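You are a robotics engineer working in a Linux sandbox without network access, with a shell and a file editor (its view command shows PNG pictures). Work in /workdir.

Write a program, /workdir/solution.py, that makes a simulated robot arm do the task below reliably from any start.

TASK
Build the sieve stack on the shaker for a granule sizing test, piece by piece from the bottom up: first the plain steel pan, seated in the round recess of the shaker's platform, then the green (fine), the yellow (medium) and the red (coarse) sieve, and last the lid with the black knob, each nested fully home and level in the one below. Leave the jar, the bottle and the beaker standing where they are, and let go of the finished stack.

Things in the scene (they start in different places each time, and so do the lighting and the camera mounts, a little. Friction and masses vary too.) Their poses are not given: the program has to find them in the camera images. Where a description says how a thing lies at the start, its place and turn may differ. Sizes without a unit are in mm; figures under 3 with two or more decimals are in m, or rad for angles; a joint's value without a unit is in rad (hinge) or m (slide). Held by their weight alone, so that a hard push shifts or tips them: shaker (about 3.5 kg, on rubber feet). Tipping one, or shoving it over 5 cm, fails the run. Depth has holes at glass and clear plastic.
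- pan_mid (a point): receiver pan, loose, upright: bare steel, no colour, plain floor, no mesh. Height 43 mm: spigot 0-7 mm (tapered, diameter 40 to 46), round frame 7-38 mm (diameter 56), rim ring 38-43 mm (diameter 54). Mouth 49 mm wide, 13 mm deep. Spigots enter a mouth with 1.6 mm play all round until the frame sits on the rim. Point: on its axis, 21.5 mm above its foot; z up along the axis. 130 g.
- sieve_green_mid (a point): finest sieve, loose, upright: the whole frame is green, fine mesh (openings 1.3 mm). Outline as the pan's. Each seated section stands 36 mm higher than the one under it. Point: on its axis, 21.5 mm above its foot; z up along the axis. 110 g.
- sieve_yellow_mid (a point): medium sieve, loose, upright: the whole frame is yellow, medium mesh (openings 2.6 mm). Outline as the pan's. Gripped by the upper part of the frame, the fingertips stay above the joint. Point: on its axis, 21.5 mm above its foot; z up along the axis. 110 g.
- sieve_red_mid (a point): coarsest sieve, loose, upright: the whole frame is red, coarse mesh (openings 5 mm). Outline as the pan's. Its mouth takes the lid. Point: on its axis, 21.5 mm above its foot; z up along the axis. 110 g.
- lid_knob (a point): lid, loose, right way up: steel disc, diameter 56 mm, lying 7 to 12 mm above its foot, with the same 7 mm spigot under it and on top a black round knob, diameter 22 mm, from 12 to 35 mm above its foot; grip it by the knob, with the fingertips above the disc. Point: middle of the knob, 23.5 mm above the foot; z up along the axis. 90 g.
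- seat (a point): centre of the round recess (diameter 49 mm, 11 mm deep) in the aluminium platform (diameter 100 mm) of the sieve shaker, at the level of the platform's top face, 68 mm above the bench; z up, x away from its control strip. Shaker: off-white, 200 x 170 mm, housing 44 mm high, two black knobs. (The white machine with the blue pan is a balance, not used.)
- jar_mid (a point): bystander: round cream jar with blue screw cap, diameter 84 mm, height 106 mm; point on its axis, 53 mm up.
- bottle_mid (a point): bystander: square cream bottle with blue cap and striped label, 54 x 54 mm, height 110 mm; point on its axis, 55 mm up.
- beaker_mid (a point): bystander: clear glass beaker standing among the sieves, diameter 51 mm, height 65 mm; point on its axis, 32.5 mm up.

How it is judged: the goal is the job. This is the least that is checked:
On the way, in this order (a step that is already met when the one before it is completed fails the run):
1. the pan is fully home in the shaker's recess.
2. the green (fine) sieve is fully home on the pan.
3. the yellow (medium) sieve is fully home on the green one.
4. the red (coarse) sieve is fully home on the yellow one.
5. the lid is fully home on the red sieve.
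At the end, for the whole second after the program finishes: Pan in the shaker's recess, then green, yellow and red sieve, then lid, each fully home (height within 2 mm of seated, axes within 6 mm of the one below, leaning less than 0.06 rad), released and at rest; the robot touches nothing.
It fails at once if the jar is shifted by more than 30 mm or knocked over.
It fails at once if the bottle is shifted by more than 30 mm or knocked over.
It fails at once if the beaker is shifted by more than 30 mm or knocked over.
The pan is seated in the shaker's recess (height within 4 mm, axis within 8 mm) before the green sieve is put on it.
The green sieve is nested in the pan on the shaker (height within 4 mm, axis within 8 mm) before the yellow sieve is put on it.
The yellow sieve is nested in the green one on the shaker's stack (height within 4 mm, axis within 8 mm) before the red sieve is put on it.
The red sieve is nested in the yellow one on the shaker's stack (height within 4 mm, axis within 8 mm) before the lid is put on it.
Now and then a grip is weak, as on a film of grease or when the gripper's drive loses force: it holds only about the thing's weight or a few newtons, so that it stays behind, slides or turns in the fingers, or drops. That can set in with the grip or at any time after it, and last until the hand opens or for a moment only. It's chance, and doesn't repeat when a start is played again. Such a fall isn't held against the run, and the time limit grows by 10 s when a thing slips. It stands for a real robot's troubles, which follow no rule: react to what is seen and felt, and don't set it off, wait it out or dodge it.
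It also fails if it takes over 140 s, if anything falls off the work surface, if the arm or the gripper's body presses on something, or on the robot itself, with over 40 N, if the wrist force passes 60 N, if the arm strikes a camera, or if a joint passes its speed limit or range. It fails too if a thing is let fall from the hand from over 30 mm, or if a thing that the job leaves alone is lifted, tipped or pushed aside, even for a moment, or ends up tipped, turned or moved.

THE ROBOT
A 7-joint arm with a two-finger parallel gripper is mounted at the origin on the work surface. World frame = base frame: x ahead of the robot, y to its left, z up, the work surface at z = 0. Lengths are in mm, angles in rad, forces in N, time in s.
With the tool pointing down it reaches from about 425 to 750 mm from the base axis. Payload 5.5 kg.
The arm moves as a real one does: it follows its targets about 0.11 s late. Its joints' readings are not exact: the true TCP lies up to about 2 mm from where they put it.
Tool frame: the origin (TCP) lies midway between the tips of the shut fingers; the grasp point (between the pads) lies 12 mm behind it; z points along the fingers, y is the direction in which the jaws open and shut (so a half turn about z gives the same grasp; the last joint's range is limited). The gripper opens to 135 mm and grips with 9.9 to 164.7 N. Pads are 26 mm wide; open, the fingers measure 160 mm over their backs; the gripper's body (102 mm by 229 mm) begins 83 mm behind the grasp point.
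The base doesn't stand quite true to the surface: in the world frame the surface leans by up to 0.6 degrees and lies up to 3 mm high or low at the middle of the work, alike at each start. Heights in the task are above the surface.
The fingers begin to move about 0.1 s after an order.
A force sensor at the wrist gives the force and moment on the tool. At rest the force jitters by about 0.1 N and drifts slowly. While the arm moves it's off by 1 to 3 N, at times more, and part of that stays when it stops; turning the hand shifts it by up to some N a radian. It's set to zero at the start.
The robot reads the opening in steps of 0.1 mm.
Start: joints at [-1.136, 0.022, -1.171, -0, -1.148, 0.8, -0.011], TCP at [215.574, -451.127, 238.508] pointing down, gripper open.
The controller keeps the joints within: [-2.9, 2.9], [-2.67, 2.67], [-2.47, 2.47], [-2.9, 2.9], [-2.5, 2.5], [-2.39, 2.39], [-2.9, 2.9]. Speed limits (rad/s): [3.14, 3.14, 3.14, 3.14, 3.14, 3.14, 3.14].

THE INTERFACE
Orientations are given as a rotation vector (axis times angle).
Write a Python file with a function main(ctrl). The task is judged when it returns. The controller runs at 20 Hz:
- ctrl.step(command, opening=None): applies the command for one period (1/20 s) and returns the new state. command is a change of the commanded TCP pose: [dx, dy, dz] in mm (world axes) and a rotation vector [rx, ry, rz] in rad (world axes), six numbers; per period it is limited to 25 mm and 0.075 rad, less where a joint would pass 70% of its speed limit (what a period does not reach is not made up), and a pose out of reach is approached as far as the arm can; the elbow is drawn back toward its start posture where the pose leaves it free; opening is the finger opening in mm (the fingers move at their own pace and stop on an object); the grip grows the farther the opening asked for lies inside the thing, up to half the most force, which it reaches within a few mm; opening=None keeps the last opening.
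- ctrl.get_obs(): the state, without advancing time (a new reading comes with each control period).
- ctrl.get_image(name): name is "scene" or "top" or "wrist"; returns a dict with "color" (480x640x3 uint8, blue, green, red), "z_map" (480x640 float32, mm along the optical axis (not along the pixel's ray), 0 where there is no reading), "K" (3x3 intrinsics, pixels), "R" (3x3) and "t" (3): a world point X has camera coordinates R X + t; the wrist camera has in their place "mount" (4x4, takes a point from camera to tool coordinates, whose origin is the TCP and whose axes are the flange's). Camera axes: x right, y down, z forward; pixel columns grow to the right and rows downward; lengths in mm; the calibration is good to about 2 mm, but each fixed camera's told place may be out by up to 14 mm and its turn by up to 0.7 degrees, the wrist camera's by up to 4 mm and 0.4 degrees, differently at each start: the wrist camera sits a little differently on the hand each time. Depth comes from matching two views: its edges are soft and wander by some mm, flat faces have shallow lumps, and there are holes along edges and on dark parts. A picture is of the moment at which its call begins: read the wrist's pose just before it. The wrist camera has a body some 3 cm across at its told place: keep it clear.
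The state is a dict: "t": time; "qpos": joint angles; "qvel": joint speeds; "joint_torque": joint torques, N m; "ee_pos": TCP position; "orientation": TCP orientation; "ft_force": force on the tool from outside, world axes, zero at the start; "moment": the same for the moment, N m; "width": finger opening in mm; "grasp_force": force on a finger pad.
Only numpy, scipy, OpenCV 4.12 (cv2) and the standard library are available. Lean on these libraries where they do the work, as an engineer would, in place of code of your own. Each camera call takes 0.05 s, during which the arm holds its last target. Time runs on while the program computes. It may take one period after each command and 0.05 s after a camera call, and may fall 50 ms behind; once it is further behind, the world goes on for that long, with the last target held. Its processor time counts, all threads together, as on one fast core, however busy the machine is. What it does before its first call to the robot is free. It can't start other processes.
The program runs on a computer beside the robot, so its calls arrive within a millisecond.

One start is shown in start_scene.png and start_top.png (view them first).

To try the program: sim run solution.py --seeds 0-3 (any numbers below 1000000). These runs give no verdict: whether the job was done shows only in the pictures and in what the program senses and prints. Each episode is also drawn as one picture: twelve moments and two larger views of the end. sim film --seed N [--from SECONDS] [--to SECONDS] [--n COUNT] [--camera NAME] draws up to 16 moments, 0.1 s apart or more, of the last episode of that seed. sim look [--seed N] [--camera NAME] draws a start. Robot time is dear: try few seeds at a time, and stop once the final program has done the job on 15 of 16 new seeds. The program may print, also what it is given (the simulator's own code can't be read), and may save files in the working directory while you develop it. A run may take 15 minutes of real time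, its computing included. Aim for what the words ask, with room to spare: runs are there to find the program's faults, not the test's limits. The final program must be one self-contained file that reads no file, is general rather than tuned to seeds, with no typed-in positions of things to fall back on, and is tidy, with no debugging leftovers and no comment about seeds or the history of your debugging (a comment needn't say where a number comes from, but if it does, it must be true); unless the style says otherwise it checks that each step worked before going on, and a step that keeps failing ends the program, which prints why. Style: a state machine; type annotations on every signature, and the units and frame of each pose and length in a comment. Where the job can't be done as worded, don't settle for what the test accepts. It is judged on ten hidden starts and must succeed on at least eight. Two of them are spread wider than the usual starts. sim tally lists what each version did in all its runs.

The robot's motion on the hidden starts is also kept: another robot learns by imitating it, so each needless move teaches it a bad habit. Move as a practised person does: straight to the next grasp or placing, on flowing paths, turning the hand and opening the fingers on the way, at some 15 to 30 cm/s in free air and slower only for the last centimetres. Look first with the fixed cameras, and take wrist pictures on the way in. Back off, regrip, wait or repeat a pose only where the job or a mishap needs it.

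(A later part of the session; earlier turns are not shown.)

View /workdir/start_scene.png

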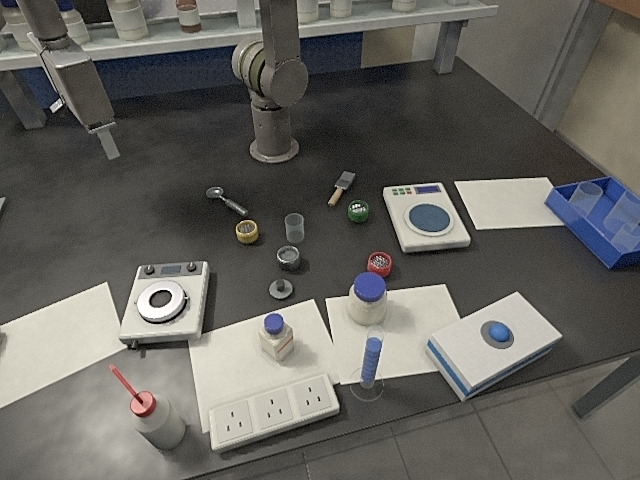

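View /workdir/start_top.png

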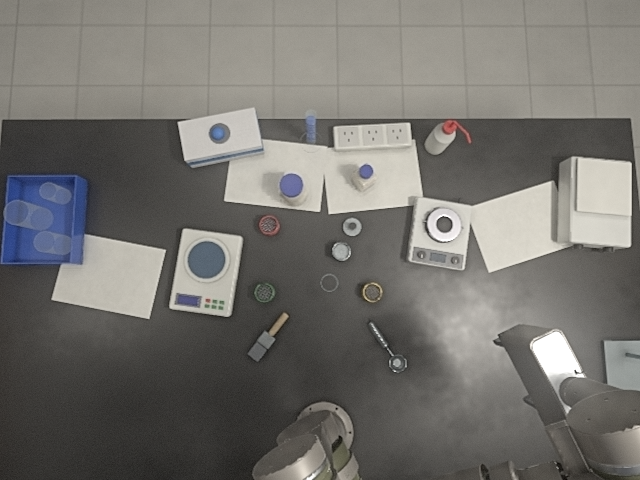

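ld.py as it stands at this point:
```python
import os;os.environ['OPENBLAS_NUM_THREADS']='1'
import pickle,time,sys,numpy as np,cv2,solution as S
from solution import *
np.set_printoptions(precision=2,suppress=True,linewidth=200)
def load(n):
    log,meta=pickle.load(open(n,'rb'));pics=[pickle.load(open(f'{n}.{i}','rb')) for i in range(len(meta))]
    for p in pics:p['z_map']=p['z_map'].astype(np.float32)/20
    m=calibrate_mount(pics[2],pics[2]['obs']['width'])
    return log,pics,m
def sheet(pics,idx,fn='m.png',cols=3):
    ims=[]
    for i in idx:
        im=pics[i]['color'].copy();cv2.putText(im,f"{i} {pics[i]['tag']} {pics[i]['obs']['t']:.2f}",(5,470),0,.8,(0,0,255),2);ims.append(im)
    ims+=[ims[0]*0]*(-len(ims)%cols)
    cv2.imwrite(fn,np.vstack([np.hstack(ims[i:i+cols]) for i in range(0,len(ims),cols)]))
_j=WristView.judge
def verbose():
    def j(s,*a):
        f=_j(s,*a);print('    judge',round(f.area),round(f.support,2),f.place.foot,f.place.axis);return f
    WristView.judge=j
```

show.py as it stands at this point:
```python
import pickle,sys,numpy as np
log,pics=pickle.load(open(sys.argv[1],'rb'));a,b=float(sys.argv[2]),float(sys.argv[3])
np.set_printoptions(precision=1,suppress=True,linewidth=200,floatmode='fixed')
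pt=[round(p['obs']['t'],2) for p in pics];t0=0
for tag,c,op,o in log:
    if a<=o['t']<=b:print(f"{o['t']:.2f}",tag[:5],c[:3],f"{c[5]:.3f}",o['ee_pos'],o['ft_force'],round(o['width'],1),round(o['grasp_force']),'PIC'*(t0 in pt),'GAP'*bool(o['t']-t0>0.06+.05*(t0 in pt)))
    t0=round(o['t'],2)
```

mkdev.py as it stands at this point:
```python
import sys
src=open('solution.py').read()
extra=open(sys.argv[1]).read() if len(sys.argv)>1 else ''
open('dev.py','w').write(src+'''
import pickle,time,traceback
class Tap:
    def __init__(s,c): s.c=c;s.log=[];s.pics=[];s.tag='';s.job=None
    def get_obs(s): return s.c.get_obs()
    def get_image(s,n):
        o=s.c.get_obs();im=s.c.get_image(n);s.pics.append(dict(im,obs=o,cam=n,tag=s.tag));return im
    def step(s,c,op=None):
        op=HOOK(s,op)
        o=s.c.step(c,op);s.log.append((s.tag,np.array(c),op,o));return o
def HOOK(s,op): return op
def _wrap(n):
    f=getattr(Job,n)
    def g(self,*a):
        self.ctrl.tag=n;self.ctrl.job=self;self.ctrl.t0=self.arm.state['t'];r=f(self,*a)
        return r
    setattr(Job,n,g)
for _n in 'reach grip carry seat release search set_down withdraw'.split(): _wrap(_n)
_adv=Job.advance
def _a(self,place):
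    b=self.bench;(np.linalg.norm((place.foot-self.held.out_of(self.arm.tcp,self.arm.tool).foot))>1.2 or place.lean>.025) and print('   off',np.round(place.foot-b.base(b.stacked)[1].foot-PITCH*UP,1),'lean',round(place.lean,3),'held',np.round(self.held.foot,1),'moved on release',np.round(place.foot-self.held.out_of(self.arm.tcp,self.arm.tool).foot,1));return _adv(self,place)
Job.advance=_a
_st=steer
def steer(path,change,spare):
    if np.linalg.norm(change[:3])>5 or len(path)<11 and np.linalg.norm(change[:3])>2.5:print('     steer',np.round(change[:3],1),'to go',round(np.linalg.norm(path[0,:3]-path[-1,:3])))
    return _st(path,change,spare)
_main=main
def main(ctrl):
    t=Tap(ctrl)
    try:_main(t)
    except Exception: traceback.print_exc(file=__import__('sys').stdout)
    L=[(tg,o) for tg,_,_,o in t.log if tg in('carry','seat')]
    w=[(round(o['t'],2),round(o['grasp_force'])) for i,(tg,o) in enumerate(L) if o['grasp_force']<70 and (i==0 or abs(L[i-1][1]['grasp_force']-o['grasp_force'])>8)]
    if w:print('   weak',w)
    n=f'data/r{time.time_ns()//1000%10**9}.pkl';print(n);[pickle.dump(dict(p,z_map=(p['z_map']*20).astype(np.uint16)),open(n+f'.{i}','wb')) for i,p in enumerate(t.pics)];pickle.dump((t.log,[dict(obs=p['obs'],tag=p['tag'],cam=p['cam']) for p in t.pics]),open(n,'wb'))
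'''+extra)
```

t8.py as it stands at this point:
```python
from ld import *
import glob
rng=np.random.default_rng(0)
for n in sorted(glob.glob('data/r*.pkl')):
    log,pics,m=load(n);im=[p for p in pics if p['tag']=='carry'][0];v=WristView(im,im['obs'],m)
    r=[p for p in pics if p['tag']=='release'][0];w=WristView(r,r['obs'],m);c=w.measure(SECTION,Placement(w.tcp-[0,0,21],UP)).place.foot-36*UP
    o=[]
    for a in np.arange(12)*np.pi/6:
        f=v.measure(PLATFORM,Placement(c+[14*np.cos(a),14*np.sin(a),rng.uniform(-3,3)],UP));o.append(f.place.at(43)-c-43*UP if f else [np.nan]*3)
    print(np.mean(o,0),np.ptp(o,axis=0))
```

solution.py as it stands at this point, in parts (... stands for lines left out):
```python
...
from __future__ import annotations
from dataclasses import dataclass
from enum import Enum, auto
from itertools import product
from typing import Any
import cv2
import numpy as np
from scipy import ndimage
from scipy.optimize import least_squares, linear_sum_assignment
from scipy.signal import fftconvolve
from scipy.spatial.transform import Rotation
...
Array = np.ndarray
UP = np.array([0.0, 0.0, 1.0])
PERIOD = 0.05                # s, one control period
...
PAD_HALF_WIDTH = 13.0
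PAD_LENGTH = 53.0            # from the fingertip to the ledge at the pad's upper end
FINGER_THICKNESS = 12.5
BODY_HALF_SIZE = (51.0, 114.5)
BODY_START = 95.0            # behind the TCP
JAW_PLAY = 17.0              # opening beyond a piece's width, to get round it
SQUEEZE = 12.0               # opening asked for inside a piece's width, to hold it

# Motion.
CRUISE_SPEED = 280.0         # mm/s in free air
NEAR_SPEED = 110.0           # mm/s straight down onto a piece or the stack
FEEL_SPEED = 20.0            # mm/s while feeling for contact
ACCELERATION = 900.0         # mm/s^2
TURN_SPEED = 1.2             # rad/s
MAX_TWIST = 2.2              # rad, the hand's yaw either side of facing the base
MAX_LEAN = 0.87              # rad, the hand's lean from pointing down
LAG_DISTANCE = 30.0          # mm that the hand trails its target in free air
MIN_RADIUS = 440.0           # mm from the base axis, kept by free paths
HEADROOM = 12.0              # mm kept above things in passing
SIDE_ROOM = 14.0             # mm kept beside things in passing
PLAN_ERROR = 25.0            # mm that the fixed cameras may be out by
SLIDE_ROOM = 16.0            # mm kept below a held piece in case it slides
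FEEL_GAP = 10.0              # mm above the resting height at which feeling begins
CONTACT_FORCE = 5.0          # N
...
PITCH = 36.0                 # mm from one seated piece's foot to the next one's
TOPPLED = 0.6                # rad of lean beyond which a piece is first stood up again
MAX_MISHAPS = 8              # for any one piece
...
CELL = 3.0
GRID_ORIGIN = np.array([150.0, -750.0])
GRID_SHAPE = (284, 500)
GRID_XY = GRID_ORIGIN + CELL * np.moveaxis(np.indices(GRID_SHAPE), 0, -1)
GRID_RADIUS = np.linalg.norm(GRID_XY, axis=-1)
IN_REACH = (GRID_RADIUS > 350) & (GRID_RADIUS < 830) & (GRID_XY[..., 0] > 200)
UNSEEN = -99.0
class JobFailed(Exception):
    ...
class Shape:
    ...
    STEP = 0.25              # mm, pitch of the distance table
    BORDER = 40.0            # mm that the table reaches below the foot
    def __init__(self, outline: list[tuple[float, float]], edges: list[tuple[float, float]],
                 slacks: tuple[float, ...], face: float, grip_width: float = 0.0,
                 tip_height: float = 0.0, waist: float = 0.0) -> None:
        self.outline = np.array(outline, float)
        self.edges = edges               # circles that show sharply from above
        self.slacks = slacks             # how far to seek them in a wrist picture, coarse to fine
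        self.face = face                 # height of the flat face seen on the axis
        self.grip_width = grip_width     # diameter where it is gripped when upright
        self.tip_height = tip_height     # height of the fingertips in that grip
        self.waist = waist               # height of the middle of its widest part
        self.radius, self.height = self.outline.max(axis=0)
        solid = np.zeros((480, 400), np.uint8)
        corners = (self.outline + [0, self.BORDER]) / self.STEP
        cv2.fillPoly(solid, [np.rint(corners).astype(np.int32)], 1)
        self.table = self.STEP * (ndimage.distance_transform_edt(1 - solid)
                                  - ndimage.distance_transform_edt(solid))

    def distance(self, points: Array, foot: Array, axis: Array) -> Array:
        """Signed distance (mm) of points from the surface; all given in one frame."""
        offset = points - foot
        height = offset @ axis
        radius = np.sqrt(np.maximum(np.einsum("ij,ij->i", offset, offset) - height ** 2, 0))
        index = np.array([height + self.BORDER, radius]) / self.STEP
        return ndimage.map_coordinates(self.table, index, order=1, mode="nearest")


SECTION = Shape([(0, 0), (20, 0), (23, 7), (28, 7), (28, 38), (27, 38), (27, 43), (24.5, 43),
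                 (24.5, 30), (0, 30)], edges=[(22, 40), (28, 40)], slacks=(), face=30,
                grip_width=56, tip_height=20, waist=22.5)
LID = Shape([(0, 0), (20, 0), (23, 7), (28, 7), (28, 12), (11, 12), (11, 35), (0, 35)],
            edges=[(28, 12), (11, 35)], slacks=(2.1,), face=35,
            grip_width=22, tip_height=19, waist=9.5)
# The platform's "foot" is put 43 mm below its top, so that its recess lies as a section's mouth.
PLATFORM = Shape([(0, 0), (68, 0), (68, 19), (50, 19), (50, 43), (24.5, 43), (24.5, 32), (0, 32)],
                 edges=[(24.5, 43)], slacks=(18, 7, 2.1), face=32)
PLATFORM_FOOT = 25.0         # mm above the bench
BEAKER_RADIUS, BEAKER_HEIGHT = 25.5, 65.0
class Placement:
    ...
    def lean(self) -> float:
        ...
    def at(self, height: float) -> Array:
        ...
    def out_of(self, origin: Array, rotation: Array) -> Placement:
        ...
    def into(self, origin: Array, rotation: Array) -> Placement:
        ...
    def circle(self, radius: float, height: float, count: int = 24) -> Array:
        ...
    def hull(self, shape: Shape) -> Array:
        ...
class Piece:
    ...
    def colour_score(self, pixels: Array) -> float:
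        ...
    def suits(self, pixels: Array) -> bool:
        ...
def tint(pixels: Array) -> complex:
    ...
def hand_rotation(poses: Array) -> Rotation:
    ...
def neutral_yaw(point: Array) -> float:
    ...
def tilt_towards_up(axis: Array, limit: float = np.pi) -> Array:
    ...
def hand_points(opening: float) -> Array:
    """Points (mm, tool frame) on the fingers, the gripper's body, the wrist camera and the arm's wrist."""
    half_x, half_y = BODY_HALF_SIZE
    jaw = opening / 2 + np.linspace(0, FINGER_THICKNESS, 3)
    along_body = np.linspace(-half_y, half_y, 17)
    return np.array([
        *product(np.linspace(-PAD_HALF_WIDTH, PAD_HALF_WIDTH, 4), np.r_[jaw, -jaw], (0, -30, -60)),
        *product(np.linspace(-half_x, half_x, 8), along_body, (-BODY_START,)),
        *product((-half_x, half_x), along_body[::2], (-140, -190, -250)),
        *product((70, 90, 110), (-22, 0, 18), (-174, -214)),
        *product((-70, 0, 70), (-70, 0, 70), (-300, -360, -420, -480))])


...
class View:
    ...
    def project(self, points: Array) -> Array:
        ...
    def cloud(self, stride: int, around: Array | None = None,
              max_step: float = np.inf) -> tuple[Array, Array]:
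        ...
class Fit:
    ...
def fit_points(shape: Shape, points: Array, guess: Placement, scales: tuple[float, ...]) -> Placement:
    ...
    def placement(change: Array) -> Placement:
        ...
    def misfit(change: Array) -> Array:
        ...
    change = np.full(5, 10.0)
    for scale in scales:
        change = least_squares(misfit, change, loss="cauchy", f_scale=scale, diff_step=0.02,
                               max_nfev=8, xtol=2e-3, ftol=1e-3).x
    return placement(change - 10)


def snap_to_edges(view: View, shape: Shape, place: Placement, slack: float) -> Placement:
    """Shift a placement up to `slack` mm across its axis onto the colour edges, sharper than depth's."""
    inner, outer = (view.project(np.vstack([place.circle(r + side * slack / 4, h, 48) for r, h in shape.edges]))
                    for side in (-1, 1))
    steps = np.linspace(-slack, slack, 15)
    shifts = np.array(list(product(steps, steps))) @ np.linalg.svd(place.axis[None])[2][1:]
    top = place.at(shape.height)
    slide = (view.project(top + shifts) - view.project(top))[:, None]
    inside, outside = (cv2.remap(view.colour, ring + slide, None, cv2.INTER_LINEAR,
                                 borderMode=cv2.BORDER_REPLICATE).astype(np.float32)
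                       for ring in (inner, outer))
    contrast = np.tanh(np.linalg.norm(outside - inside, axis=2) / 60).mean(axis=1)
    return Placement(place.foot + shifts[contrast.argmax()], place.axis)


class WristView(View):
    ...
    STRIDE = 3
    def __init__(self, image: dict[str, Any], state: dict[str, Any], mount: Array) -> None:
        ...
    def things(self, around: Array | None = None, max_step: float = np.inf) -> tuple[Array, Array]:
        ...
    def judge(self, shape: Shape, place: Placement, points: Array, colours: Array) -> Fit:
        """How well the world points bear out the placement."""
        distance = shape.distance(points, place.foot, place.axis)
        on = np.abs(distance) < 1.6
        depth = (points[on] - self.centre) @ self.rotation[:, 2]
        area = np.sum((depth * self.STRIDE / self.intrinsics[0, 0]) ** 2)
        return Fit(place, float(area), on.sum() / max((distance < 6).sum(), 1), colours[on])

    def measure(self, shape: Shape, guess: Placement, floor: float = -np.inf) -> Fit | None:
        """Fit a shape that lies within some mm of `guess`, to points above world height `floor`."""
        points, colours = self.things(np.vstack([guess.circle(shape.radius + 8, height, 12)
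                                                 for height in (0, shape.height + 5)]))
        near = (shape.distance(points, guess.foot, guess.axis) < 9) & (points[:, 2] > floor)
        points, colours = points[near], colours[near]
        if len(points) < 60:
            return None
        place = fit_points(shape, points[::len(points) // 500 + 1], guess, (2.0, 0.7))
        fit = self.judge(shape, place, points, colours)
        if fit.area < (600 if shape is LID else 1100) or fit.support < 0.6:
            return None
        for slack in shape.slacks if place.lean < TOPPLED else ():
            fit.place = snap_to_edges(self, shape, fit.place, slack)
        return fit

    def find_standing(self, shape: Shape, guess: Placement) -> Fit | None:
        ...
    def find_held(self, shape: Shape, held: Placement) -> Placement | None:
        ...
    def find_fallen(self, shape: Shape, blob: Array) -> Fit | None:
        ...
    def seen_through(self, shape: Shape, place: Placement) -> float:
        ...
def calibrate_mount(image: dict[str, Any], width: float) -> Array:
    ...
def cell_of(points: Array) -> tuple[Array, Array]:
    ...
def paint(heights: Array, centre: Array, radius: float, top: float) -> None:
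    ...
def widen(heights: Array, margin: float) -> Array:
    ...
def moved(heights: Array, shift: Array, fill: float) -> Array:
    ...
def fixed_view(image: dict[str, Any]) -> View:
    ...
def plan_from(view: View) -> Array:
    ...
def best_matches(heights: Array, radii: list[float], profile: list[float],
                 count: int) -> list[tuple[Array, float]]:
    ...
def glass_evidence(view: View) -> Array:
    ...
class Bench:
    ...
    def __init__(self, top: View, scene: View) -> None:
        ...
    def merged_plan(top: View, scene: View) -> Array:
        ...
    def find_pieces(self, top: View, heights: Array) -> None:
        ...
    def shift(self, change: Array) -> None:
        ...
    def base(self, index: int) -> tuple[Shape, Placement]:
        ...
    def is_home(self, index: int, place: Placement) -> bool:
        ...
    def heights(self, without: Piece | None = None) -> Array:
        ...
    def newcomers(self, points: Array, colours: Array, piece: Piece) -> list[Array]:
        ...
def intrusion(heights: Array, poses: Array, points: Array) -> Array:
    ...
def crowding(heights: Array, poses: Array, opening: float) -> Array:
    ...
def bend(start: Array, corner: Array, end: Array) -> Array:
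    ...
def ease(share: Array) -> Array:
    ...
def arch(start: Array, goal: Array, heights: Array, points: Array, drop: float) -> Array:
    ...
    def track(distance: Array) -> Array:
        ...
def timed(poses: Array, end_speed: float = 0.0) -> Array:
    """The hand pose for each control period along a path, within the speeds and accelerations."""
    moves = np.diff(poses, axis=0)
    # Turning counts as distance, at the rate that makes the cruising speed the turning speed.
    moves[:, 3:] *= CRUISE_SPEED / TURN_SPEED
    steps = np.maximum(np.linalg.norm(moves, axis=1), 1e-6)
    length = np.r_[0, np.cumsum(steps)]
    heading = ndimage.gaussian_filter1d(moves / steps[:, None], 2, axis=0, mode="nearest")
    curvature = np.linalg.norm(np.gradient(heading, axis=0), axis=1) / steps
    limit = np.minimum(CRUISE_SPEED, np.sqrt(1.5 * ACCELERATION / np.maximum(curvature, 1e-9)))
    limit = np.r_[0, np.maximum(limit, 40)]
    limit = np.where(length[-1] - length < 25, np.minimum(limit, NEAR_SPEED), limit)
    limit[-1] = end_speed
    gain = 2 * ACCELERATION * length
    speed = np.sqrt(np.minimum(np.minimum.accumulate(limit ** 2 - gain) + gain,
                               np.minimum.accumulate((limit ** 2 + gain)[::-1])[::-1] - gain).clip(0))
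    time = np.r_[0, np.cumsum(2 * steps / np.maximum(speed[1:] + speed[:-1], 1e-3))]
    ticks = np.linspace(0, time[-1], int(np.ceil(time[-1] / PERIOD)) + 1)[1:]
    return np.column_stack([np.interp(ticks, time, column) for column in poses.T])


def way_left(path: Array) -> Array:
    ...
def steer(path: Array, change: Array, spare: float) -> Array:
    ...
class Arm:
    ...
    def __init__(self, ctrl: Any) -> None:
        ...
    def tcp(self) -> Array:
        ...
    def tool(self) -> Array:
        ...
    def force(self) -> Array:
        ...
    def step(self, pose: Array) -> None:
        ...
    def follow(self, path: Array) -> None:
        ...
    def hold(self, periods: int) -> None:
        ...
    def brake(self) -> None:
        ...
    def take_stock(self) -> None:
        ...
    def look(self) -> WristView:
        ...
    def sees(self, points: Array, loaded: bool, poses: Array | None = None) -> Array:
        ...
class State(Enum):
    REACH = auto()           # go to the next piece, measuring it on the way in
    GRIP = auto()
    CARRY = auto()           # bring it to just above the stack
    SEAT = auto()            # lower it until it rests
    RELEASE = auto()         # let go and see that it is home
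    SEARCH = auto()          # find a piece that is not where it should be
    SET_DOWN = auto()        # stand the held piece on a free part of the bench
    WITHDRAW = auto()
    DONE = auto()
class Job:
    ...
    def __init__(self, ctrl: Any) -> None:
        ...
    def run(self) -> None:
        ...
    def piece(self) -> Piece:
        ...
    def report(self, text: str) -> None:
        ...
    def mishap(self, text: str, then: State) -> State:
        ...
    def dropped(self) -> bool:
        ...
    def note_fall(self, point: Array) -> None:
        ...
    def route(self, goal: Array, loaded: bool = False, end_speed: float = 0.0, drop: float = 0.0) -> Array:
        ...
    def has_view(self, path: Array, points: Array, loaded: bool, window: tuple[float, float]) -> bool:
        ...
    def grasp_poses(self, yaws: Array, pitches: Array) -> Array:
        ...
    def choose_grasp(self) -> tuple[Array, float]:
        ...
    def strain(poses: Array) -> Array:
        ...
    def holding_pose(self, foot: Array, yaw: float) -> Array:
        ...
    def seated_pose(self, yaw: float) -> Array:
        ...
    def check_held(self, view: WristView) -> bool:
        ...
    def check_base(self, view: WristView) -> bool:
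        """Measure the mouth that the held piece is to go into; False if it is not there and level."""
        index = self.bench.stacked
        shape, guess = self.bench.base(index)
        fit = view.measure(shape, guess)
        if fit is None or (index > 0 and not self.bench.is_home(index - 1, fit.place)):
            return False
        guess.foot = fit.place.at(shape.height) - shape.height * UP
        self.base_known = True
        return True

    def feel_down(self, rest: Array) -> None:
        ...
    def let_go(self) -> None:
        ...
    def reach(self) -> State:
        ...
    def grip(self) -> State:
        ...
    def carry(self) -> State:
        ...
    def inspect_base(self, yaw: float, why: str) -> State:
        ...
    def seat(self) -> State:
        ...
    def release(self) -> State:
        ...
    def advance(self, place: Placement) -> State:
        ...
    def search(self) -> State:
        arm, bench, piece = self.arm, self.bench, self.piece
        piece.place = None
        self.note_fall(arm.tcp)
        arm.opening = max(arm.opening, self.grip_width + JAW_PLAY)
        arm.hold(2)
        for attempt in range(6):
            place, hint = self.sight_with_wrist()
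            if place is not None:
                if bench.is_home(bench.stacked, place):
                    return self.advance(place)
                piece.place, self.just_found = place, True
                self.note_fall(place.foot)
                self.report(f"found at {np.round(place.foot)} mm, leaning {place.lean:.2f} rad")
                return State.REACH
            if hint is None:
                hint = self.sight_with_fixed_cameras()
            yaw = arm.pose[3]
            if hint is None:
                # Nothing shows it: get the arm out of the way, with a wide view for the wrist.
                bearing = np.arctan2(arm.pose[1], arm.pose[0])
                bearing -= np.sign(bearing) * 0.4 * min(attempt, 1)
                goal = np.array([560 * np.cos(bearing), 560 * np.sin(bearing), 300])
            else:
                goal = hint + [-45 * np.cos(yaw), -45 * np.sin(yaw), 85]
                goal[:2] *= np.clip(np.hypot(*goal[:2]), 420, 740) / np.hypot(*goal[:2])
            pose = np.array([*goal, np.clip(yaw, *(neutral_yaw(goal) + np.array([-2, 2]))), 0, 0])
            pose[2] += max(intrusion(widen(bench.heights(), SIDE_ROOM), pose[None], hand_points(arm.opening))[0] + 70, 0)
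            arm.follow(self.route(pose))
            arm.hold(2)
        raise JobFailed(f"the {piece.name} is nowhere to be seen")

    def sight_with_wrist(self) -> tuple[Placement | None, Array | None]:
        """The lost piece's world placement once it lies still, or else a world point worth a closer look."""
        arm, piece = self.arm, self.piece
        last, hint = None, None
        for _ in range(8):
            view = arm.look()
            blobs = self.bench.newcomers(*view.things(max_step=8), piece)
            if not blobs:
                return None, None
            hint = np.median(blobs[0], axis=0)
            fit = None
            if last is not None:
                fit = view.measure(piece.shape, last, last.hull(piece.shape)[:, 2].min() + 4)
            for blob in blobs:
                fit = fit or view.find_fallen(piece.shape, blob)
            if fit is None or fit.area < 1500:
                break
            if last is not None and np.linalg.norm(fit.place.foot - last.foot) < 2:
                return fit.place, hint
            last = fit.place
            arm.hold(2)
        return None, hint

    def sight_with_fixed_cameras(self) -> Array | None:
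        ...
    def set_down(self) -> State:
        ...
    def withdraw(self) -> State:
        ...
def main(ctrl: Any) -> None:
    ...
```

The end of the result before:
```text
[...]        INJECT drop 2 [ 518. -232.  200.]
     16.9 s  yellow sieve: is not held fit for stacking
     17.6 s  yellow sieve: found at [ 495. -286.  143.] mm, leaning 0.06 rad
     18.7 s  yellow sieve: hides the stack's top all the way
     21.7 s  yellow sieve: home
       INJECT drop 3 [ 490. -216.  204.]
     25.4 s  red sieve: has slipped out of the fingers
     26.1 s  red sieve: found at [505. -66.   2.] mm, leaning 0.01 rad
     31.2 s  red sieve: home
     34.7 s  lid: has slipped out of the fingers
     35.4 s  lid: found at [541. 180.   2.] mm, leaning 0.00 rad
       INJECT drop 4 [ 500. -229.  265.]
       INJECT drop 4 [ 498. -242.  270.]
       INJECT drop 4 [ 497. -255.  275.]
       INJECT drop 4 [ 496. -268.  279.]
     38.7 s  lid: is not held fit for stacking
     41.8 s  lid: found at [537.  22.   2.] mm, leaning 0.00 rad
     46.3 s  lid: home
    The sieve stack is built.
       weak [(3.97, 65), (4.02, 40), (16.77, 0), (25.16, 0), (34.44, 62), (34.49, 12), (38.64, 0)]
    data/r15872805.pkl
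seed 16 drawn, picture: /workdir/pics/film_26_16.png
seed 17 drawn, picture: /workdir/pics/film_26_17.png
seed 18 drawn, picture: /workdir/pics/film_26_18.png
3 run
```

```bash
cd /workdir; cat > topple.txt <<'E'

_rel=Job.release
def release(self):
    r=_rel(self)
    if len(self.bench.pieces)==5 and self.bench.stacked==1:
        b=self.bench
        for p in b.pieces[1:4]:paint(b.scenery,p.place.foot,28,45)
        b.pieces=[b.pieces[0],b.pieces[4]]
    return r
Job.release=release
_grip=Job.grip;N=[0]
def grip(self):
    global MAX_LEAN
    r=_grip(self)
    if self.piece.shape is LID and N[0]==0 and r is State.CARRY:
        N[0]=1;MAX_LEAN=1.4;self.held.axis=np.array([1,0,0.]);self.held.foot=np.array([-10,0,0.]);r=self.set_down();MAX_LEAN=.87
    return r
Job.grip=grip
E
cat > p7.py <<'E'
exec(open('P.py').read())
R("TURN_SPEED = 1.2             # rad/s\n","TURN_SPEED = 1.2             # rad/s about the vertical\nTILT_SPEED = 0.8             # rad/s\n")
R("CRUISE_SPEED / TURN_SPEED","CRUISE_SPEED / np.array([TURN_SPEED, TILT_SPEED, TILT_SPEED])")
W()
s=open('mkdev.py').read()
s=s.replace("or len(path)<11 and np.linalg.norm(change[:3])>2.5:","or SS[0].tag=='reach' and way_left(path)[0]<56:").replace("    t=Tap(ctrl)","    t=Tap(ctrl);SS.append(t)").replace("class Tap:","SS=[]\nclass Tap:")
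open('mkdev.py','w').write(s)
E
python3 p7.py; python3 mkdev.py topple.txt; sim run dev.py --seeds 11
```

```text
seed 11: stopped at 13.98 s: the arm or the gripper's body pressed on something with over 40 N (arm wrist1 on table_c0) (13.98 s, 0.05 s of it while the program computed)
  peaks (forces smoothed over 0.04 s; joint_speed as a share of its limit): {'wrist_N': 15.61, 'joint_speed': 0.3}
  printed:
         steer [15.7  3.2  2.7] to go 156
         steer [ 1.6 -4.8  0.8] to go 113
      6.7 s  pan: home
         steer [-0.3 -1.5 -0.7] to go 44
seed 11 drawn, picture: /workdir/pics/film_27_11.png
1 run
```

```bash
cd /workdir; cat > p8.py <<'E'
exec(open('P.py').read())
R('''(-174, -214)),
        *product((-70, 0, 70), (-70, 0, 70), (-300, -360, -420, -480))])''','''(-174, -214)),
        *(point for radius, height in ((70, -300), (120, -350), (180, -400), (180, -470), (180, -540))
          for point in flange_axis.circle(radius, height))])''')
R("    along_body = ","    flange_axis = Placement(np.zeros(3), UP)\n    along_body = ")
W()
s=open('topple.txt').read()
s=s[:s.index('_grip=')]+'''
_grip=Job.grip;N=[0];_gp=Job.grasp_poses;_hp=Job.holding_pose
def gp(self,yaws,pit):
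    P=_gp(self,yaws,pit)
    if self.piece.shape is LID and N[0]==0:P[:,4:]=np.c_[np.sin(yaws),-np.cos(yaws)]*.65;P[:,2]+=6;self.just_found=True
    return P
def hp(self,foot,yaw):
    p=np.array([0,0,0,yaw,-np.sin(yaw)*.87,np.cos(yaw)*.87]);p[:3]=foot-hand_rotation(p).apply(self.held.foot);return p
Job.grasp_poses=gp
def grip(self):
    r=_grip(self)
    if self.piece.shape is LID and N[0]==0 and r is State.CARRY:
        N[0]=1;self.just_found=False;Job.holding_pose=hp;r=self.set_down();Job.holding_pose=_hp
    return r
Job.grip=grip
'''
open('topple.txt','w').write(s)
E
python3 p8.py; python3 mkdev.py topple.txt; sim run dev.py --seeds 11
```

```text
seed 11: ran (19.82 s, 0.78 s of it while the program computed)
  peaks (forces smoothed over 0.04 s; joint_speed as a share of its limit): {'wrist_N': 35.5, 'joint_speed': 0.47}
  printed:
         steer [16.1  3.6  2.9] to go 156
         steer [ 1.1 -5.3  0.7] to go 113
      6.9 s  pan: home
     13.9 s  lid: set down on the bench
     15.8 s  lid: is to be picked up afresh
    Stopped: the lid is nowhere to be seen.
       weak [(4.82, 30), (4.87, 20)]
    data/r159228939.pkl
seed 11 drawn, picture: /workdir/pics/film_28_11.png
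1 run
```

```bash
cd /workdir; cat > t9.py <<'E'
from ld import *
log,pics,m=load('data/r159228939.pkl');print([(i,p['tag'],p['cam'],round(p['obs']['t'],2)) for i,p in enumerate(pics)])
I=[i for i,p in enumerate(pics) if p['tag']=='search']
sheet(pics,I[:3])
im=[p for p in pics if p['tag']=='carry'][0];v=WristView(im,im['obs'],m)
r=[p for p in pics if p['tag']=='release'][0];w=WristView(r,r['obs'],m);c=w.measure(SECTION,Placement(w.tcp-[0,0,21],UP)).place.foot-36*UP
g=np.arange(-60,60,.25);X,Y=np.meshgrid(g,g);uv=v.project(c+43*UP+np.dstack([X,Y,0*X]));a=cv2.remap(v.colour,uv,None,cv2.INTER_CUBIC);cv2.circle(a,(240,240),98,(0,0,255))
o=[]
for t in np.arange(12)*np.pi/6:
    f=v.measure(PLATFORM,Placement(c+[14*np.cos(t),14*np.sin(t),0],UP));print(f.place.at(43)-c-43*UP)
b=np.zeros((480,1920,3),np.uint8);b[:,:480]=a;b[:,640:1280]=v.colour
cv2.imwrite('m.png',np.vstack([cv2.imread('m.png'),b]))
E
python3 t9.py; python3 show.py data/r159228939.pkl 10 14.2 | awk 'NR%2==0'
```

View /workdir/m.png

```text
[(0, '', 'top', 0.0), (1, '', 'scene', 0.05), (2, '', 'wrist', 0.17), (3, 'reach', 'wrist', 2.07), (4, 'carry', 'wrist', 4.72), (5, 'carry', 'wrist', 5.27), (6, 'seat', 'wrist', 6.62), (7, 'release', 'wrist', 6.87), (8, 'search', 'wrist', 16.22), (9, 'search', 'wrist', 16.78), (10, 'search', 'wrist', 17.13), (11, 'search', 'wrist', 17.48), (12, 'search', 'wrist', 17.88), (13, 'search', 'wrist', 18.23)]
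[-0.73  4.05  0.93]
[ 0.56 -0.38  1.  ]
[-0.71  4.18  0.97]
[ 0.55 -0.55  0.89]
[ 0.47 -0.51  0.91]
[-0.86  4.12  0.91]
[ 0.65 -0.53  0.85]
[-0.79  4.12  0.82]
[-0.89  4.43  0.9 ]
[ 0.53 -0.43  0.89]
[-0.85  4.18  0.82]
[ 0.68 -0.55  0.83]
10.07 set_d [0.0 0.0 9.4] 0.000 [580.1 -50.5  30.4] [ 5.3 -0.2 -6.0] 20.3 82  
10.17 set_d [-0.1  0.1  5.6] 0.001 [578.1 -50.9  46.5] [ 4.7 -0.6 -2.3] 20.3 82  
10.27 set_d [-0.2  0.4  1.7] 0.010 [579.7 -52.6  63.8] [ 4.8 -0.6 -0.8] 20.3 82  
10.37 set_d [-0.4  0.6  1.4] 0.015 [580.3 -53.6  73.6] [ 5.0 -0.2 -3.0] 20.3 82  
10.47 set_d [-0.4  0.7  1.0] 0.017 [580.2 -52.8  76.7] [ 5.5  0.5 -3.0] 20.3 82  
10.57 set_d [-0.5  0.7  0.7] 0.018 [579.5 -51.9  79.3] [ 5.0 -0.2 -2.8] 20.3 82  
10.67 set_d [-0.5  0.8  0.5] 0.018 [578.6 -50.8  81.1] [ 4.3 -0.4 -1.8] 20.3 82  
10.77 set_d [-0.5  0.8  0.3] 0.019 [577.6 -49.5  82.1] [ 4.1 -0.6 -2.5] 20.3 82  
10.87 set_d [-0.5  0.7  0.2] 0.019 [576.6 -48.2  82.8] [ 3.6 -0.2 -1.8] 20.3 82  
10.97 set_d [-0.5  0.7  0.1] 0.019 [575.5 -46.8  83.2] [ 4.5 -0.3 -1.4] 20.3 82  
11.07 set_d [-0.5  0.7  0.0] 0.019 [574.4 -45.5  83.3] [ 3.1 -0.3 -1.1] 20.3 82  
11.17 set_d [-0.5  0.7 -0.0] 0.019 [573.3 -44.1  83.4] [ 3.0  0.2 -1.3] 20.3 82  
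11.27 set_d [-0.5  0.7 -0.1] 0.019 [572.2 -42.8  83.3] [ 3.7 -1.0 -1.3] 20.3 82  
11.37 set_d [-0.5  0.7 -0.1] 0.019 [571.1 -41.4  83.0] [ 2.4 -0.4 -1.3] 20.3 82  
11.47 set_d [-0.5  0.7 -0.2] 0.018 [569.9 -39.9  82.6] [ 2.6 -0.2 -1.3] 20.3 82  
11.57 set_d [-0.5  0.7 -0.3] 0.017 [568.7 -38.4  82.0] [ 1.7 -0.2 -1.0] 20.3 82  
11.67 set_d [-0.5  0.7 -0.4] 0.017 [567.5 -36.9  81.2] [ 1.5 -0.8 -1.1] 20.3 82  
11.77 set_d [-0.4  0.7 -0.6] 0.016 [566.3 -35.2  80.2] [ 1.9 -0.2 -0.3] 20.3 82  
11.87 set_d [-0.4  0.7 -0.8] 0.015 [565.2 -33.6  78.7] [ 0.4 -0.6 -0.0] 20.3 82  
11.97 set_d [-0.4  0.6 -1.2] 0.014 [564.1 -31.9  76.8] [ 0.0 -0.3  0.1] 20.3 82  
12.07 set_d [-0.2  0.4 -1.3] 0.010 [563.2 -30.3  74.5] [-0.4 -0.3 -0.8] 20.3 82  
12.17 set_d [-0.1  0.2 -1.3] 0.006 [562.9 -28.9  72.1] [-0.8 -0.3 -0.8] 20.3 82  
12.27 set_d [-0.0  0.1 -4.6] 0.001 [562.8 -28.2  69.3] [-0.4 -0.9 -1.1] 20.3 82  
12.37 set_d [ 0.0  0.0 -4.2] 0.000 [563.1 -27.6  65.6] [-0.3 -1.2  0.2] 20.3 82  
12.47 set_d [ 0.1  0.3 -1.0] 0.000 [562.6 -26.4  58.1] [-0.6 -0.5 -1.9] 20.3 82  
12.57 set_d [ 0.1  0.2 -1.0] 0.000 [563.4 -26.2  53.3] [-0.6 -1.0 -1.4] 20.3 82  
12.67 set_d [ 0.0  0.2 -1.0] 0.000 [563.9 -25.6  50.5] [-0.8 -0.8 -2.0] 20.3 82  
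12.77 set_d [-0.0  0.1 -1.0] 0.000 [564.1 -25.2  47.9] [-0.1 -0.8 -1.2] 20.3 82  
12.87 set_d [-0.0  0.1 -1.0] 0.000 [564.1 -24.8  45.5] [-0.4 -0.5 -0.9] 20.3 82  
12.97 set_d [-0.0  0.0 -1.0] 0.000 [564.0 -24.5  43.3] [-0.3 -0.4 -1.4] 20.3 82  
13.07 set_d [-0.0  0.0 -1.0] 0.000 [564.0 -24.3  41.2] [-0.8 -0.3 -0.9] 20.3 82  
13.17 set_d [-0.0 -0.0 -1.0] 0.000 [563.9 -24.0  39.2] [-0.4 -0.4 -0.5] 20.3 82  
13.27 set_d [-0.0 -0.1 -1.0] 0.000 [563.8 -23.7  37.2] [-0.8 -0.8 -0.7] 20.3 82  
13.37 set_d [-0.0 -0.1 -1.0] 0.000 [563.9 -23.9  35.1] [-0.6 -0.7 -1.2] 20.3 82  
13.47 set_d [-0.0 -0.0 -1.0] 0.000 [564.0 -24.0  33.1] [-0.6 -0.2 -1.0] 20.3 82  
13.57 set_d [-0.0 -0.1 -0.6] 0.000 [564.0 -23.8  31.4] [-1.4 -1.2  3.3] 20.3 82  
13.67 set_d [0.0 0.0 2.2] 0.000 [564.4 -23.5  30.8] [-2.1 -1.5  7.4] 20.3 82  
13.77 set_d [0.0 0.0 0.0] 0.000 [564.4 -23.5  30.8] [-1.7 -0.4  5.9] 20.3 82  
13.87 set_d [0.0 0.0 0.0] 0.000 [565.0 -24.5  30.4] [-0.7 -0.6 -0.3] 32.5 0  
13.97 set_d [0.0 0.0 1.4] 0.000 [564.7 -23.9  30.5] [-0.2 -0.9 -0.5] 38.2 0  
14.07 set_d [0.0 0.0 5.4] 0.000 [563.5 -21.5  31.3] [-1.1 -1.2 -1.7] 38.9 0  
14.17 set_d [0.0 0.0 9.7] 0.000 [564.2 -20.5  39.6] [-1.2 -0.8 -1.8] 39.0 0
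```

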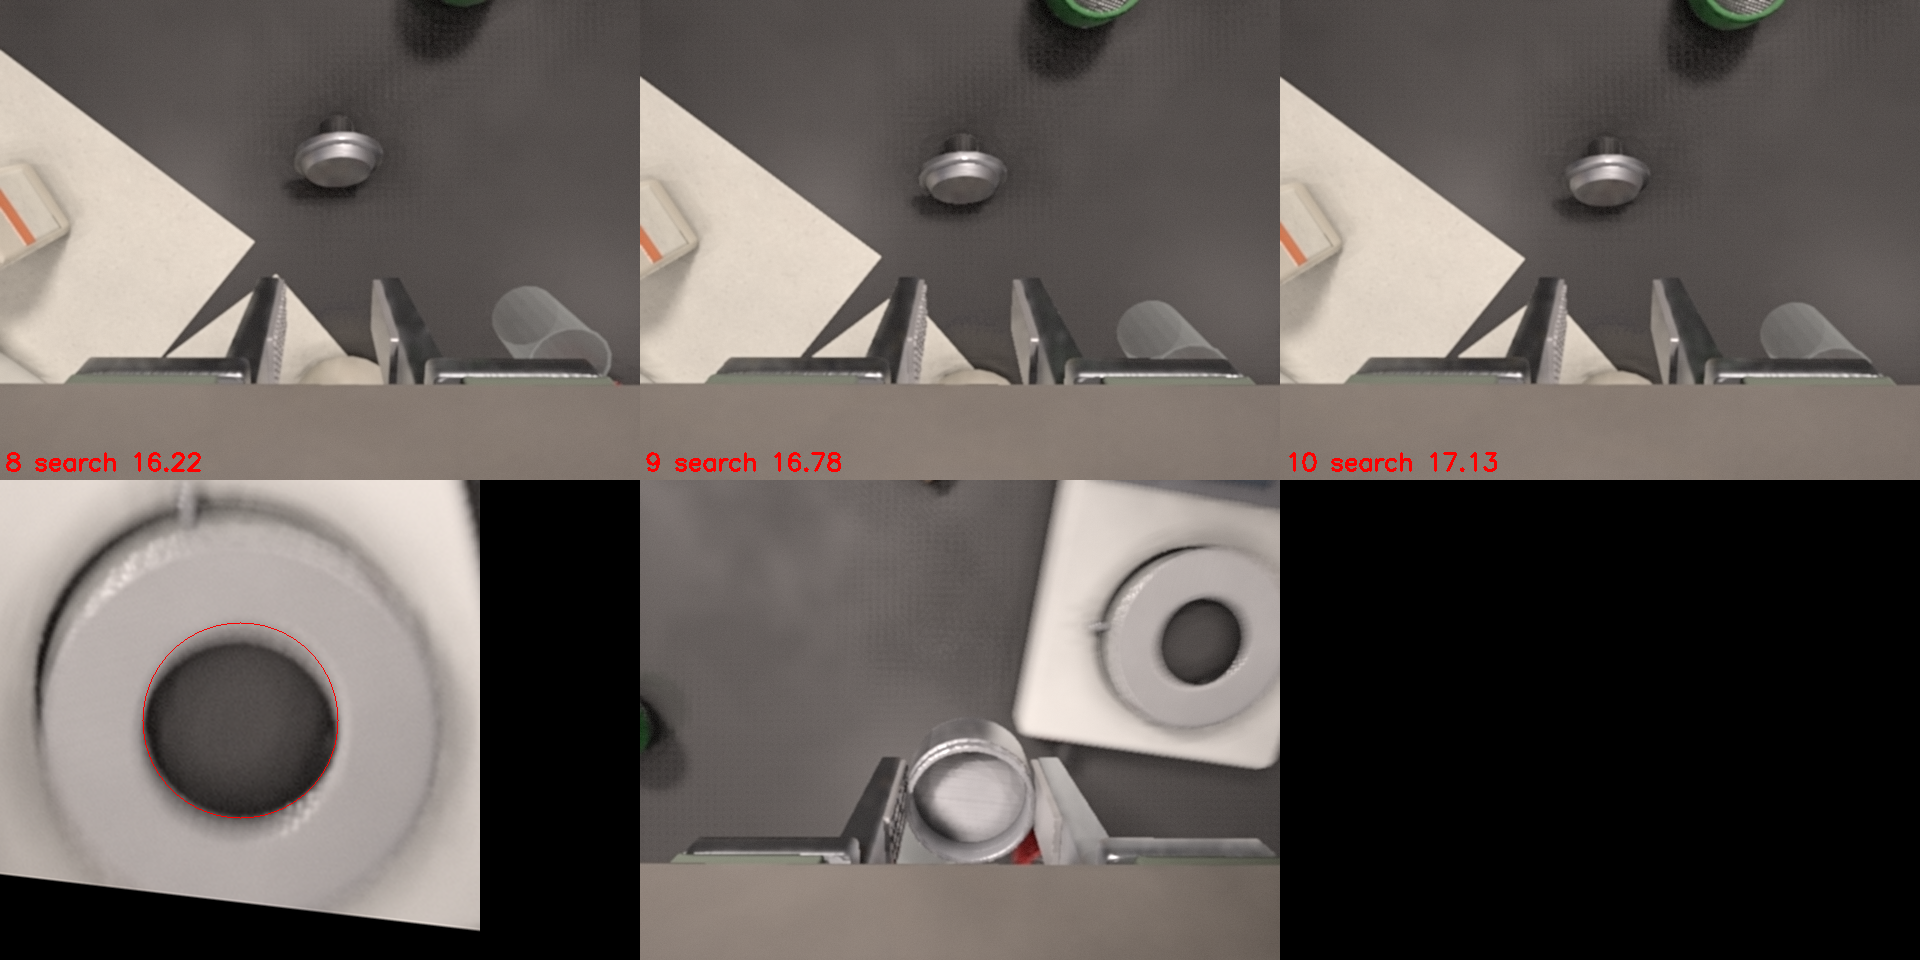

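```bash
cd /workdir; cat > p9.py <<'E'
exec(open('P.py').read())
B("def snap_to_edges","    steps = np.linspace(-slack",'''def snap_to_edges(view: View, shape: Shape, place: Placement, slack: float,
                  travel: Array | None = None) -> Placement:
    """Shift a placement up to `slack` mm across its axis onto the colour edges, sharper than depth's.

    A camera moving in the world direction `travel` smears the edges it comes to first; those are left out.
    """
    outward = place.circle(1, 0, 48) - place.foot
    if travel is not None:
        outward = outward[outward @ travel > -0.25 * np.linalg.norm(travel)]
    inner, outer = (view.project(np.vstack([place.at(height) + (radius + side * slack / 4) * outward
                                            for radius, height in shape.edges])) for side in (-1, 1))
''')
R("def measure(self, shape: Shape, guess: Placement, floor: float = -np.inf) -> Fit | None:","def measure(self, shape: Shape, guess: Placement, floor: float = -np.inf,\n                travel: Array | None = None) -> Fit | None:")
R("snap_to_edges(self, shape, fit.place, slack)","snap_to_edges(self, shape, fit.place, slack, travel)")
R("        fit = view.measure(shape, guess)\n","        travel = self.arm.last_move[:3] * [1, 1, 0]\n        fit = view.measure(shape, guess, travel=travel if np.linalg.norm(travel) > 3 else None)\n")
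W()
E
python3 p9.py; cat > t9.py <<'E'
from ld import *
import glob
rng=np.random.default_rng(0)
for n in sorted(glob.glob('data/r*.pkl')):
    log,pics,m=load(n);im=[p for p in pics if p['tag']=='carry'][0];v=WristView(im,im['obs'],m)
    tr=[c for _,c,_,o in log if o['t']<=im['obs']['t']+1e-3][-1][:3]*[1,1,0]
    r=[p for p in pics if p['tag']=='release'][0];w=WristView(r,r['obs'],m);c=w.measure(SECTION,Placement(w.tcp-[0,0,21],UP)).place.foot-36*UP
    for t in (None,tr):
      o=[]
      for a in np.arange(12)*np.pi/6:
        f=v.measure(PLATFORM,Placement(c+[14*np.cos(a),14*np.sin(a),rng.uniform(-3,3)],UP),travel=t);o.append(f.place.at(43)-c-43*UP if f else [np.nan]*3)
      print(t,np.mean(o,0),np.ptp(o,axis=0))
log,pics,m=load('data/r159228939.pkl');verbose()
b=Bench(fixed_view(pics[0]),fixed_view(pics[1]));b.shift(np.array([16,3.6,2.9]));b.pieces[4].place=None;b.pieces[0].place=None
for i in (8,9,10):
    v=WristView(pics[i],pics[i]['obs'],m);bl=b.newcomers(*v.things(max_step=8),b.pieces[4]);print([(len(x),x.mean(0)) for x in bl]);f=v.find_fallen(LID,bl[0]);print(f and f.place.lean)
E
python3 t9.py
```

```text
None [-0.11 -0.56  0.42] [0.24 0.26 0.22]
[ 1.45 12.96  0.  ] [-0.17 -0.77  0.4 ] [0.23 0.28 0.18]
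None [0.99 0.05 0.44] [0.32 0.22 0.27]
[  0.78 -13.48   0.  ] [1.08 0.67 0.45] [0.3  0.36 0.26]
None [0.1  1.08 0.87] [1.62 5.21 0.17]
[-4.11 13.01  0.  ] [ 0.58 -1.    0.86] [0.25 0.26 0.18]
None [ 0.43 -0.07 -0.67] [0.27 0.3  0.18]
[ -3.02 -13.29   0.  ] [ 0.33  0.   -0.63] [0.32 0.28 0.26]
[(413, array([553.65, -26.9 ,  36.85]))]
    judge 1432 0.87 [560.86 -17.87  31.24] [-0.54 -0.6  -0.59]
2.2007537592370574
[(402, array([553.27, -26.86,  36.74]))]
    judge 1440 0.88 [560.91 -17.89  31.48] [-0.53 -0.6  -0.6 ]
2.2157893984509776
[(377, array([553.01, -26.97,  37.61]))]
    judge 1397 0.88 [560.97 -17.62  31.11] [-0.54 -0.6  -0.59]
2.2017892853807606
```

```bash
cd /workdir; python3 - <<'E'
import pickle,numpy as np
log,_=pickle.load(open('data/r159228939.pkl','rb'))
print([(t,round(o['t'],2),o['ft_force'].round(),o['width']) for t,_,_,o in log if np.linalg.norm(o['ft_force'])>20])
E
cat > p10.py <<'E'
exec(open('P.py').read())
R('''slacks: tuple[float, ...], face: float, grip_width: float = 0.0,
                 tip_height: float = 0.0, waist: float = 0.0) -> None:''','''slacks: tuple[float, ...], face: float, least_area: float,
                 grip_width: float = 0.0, tip_height: float = 0.0, waist: float = 0.0) -> None:''')
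R("        self.grip_width = grip_width ","        self.least_area = least_area     # mm^2 of it that must be seen to trust a fit\n        self.grip_width = grip_width ")
R('''slacks=(), face=30,
                grip_width''','''slacks=(), face=30,
                least_area=1100, grip_width''')
R('''face=35,
            grip_width''','''face=35,
            least_area=600, grip_width''')
R("face=32)","face=32, least_area=3000)")
R("(600 if shape is LID else 1100)","shape.least_area")
R("fit.area < 1500","fit.area < 1.4 * piece.shape.least_area")
R('''                goal = hint + [-45 * np.cos(yaw), -45 * np.sin(yaw), 85]
''','''                # Look down on it past the fingers, each time from a little another side.
                side = yaw + (0, 0.8, -0.8)[attempt % 3]
                goal = hint + [-50 * np.cos(side), -50 * np.sin(side), 85]
''')
W()
E
python3 p10.py; python3 mkdev.py topple.txt; rm data/r*; sim run dev.py --seeds 19-20
```

```text
[('grip', 9.82, array([ 7.,  1., 32.]), 20.276), ('set_down', 9.87, array([ 9.,  1., 36.]), 20.276), ('set_down', 9.92, array([ 6.,  2., 30.]), 20.276)]
seed 19: ran (29.89 s, 0.24 s of it while the program computed)
  peaks (forces smoothed over 0.04 s; joint_speed as a share of its limit): {'wrist_N': 29.0, 'joint_speed': 0.42}
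  printed:
         steer [-12.2 -12.5   1.7] to go 101
         steer [-3.7 -3.6  1.1] to go 107
      6.6 s  pan: home
     13.0 s  lid: set down on the bench
     14.9 s  lid: is to be picked up afresh
     15.5 s  lid: found at [ 510. -155.   31.] mm, leaning 2.21 rad
     21.2 s  lid: set down on the bench
     23.1 s  lid: is to be picked up afresh
     23.7 s  lid: found at [ 524. -108.    2.] mm, leaning 0.01 rad
     27.8 s  lid: home
    The sieve stack is built.
    data/r294440050.pkl
seed 20: ran (31.34 s, 0.24 s of it while the program computed)
  peaks (forces smoothed over 0.04 s; joint_speed as a share of its limit): {'wrist_N': 14.44, 'joint_speed': 0.38}
  printed:
         steer [ 2.7 11.2  1.2] to go 154
      6.7 s  pan: home
     13.9 s  lid: set down on the bench
     15.7 s  lid: is to be picked up afresh
     16.4 s  lid: found at [421. 147.  31.] mm, leaning 2.21 rad
     22.1 s  lid: set down on the bench
     24.0 s  lid: is to be picked up afresh
     24.6 s  lid: found at [433. 121.   2.] mm, leaning 0.01 rad
     29.2 s  lid: home
    The sieve stack is built.
    data/r293580835.pkl
seed 19 drawn, picture: /workdir/pics/film_30_19.png
seed 20 drawn, picture: /workdir/pics/film_30_20.png
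2 run
```

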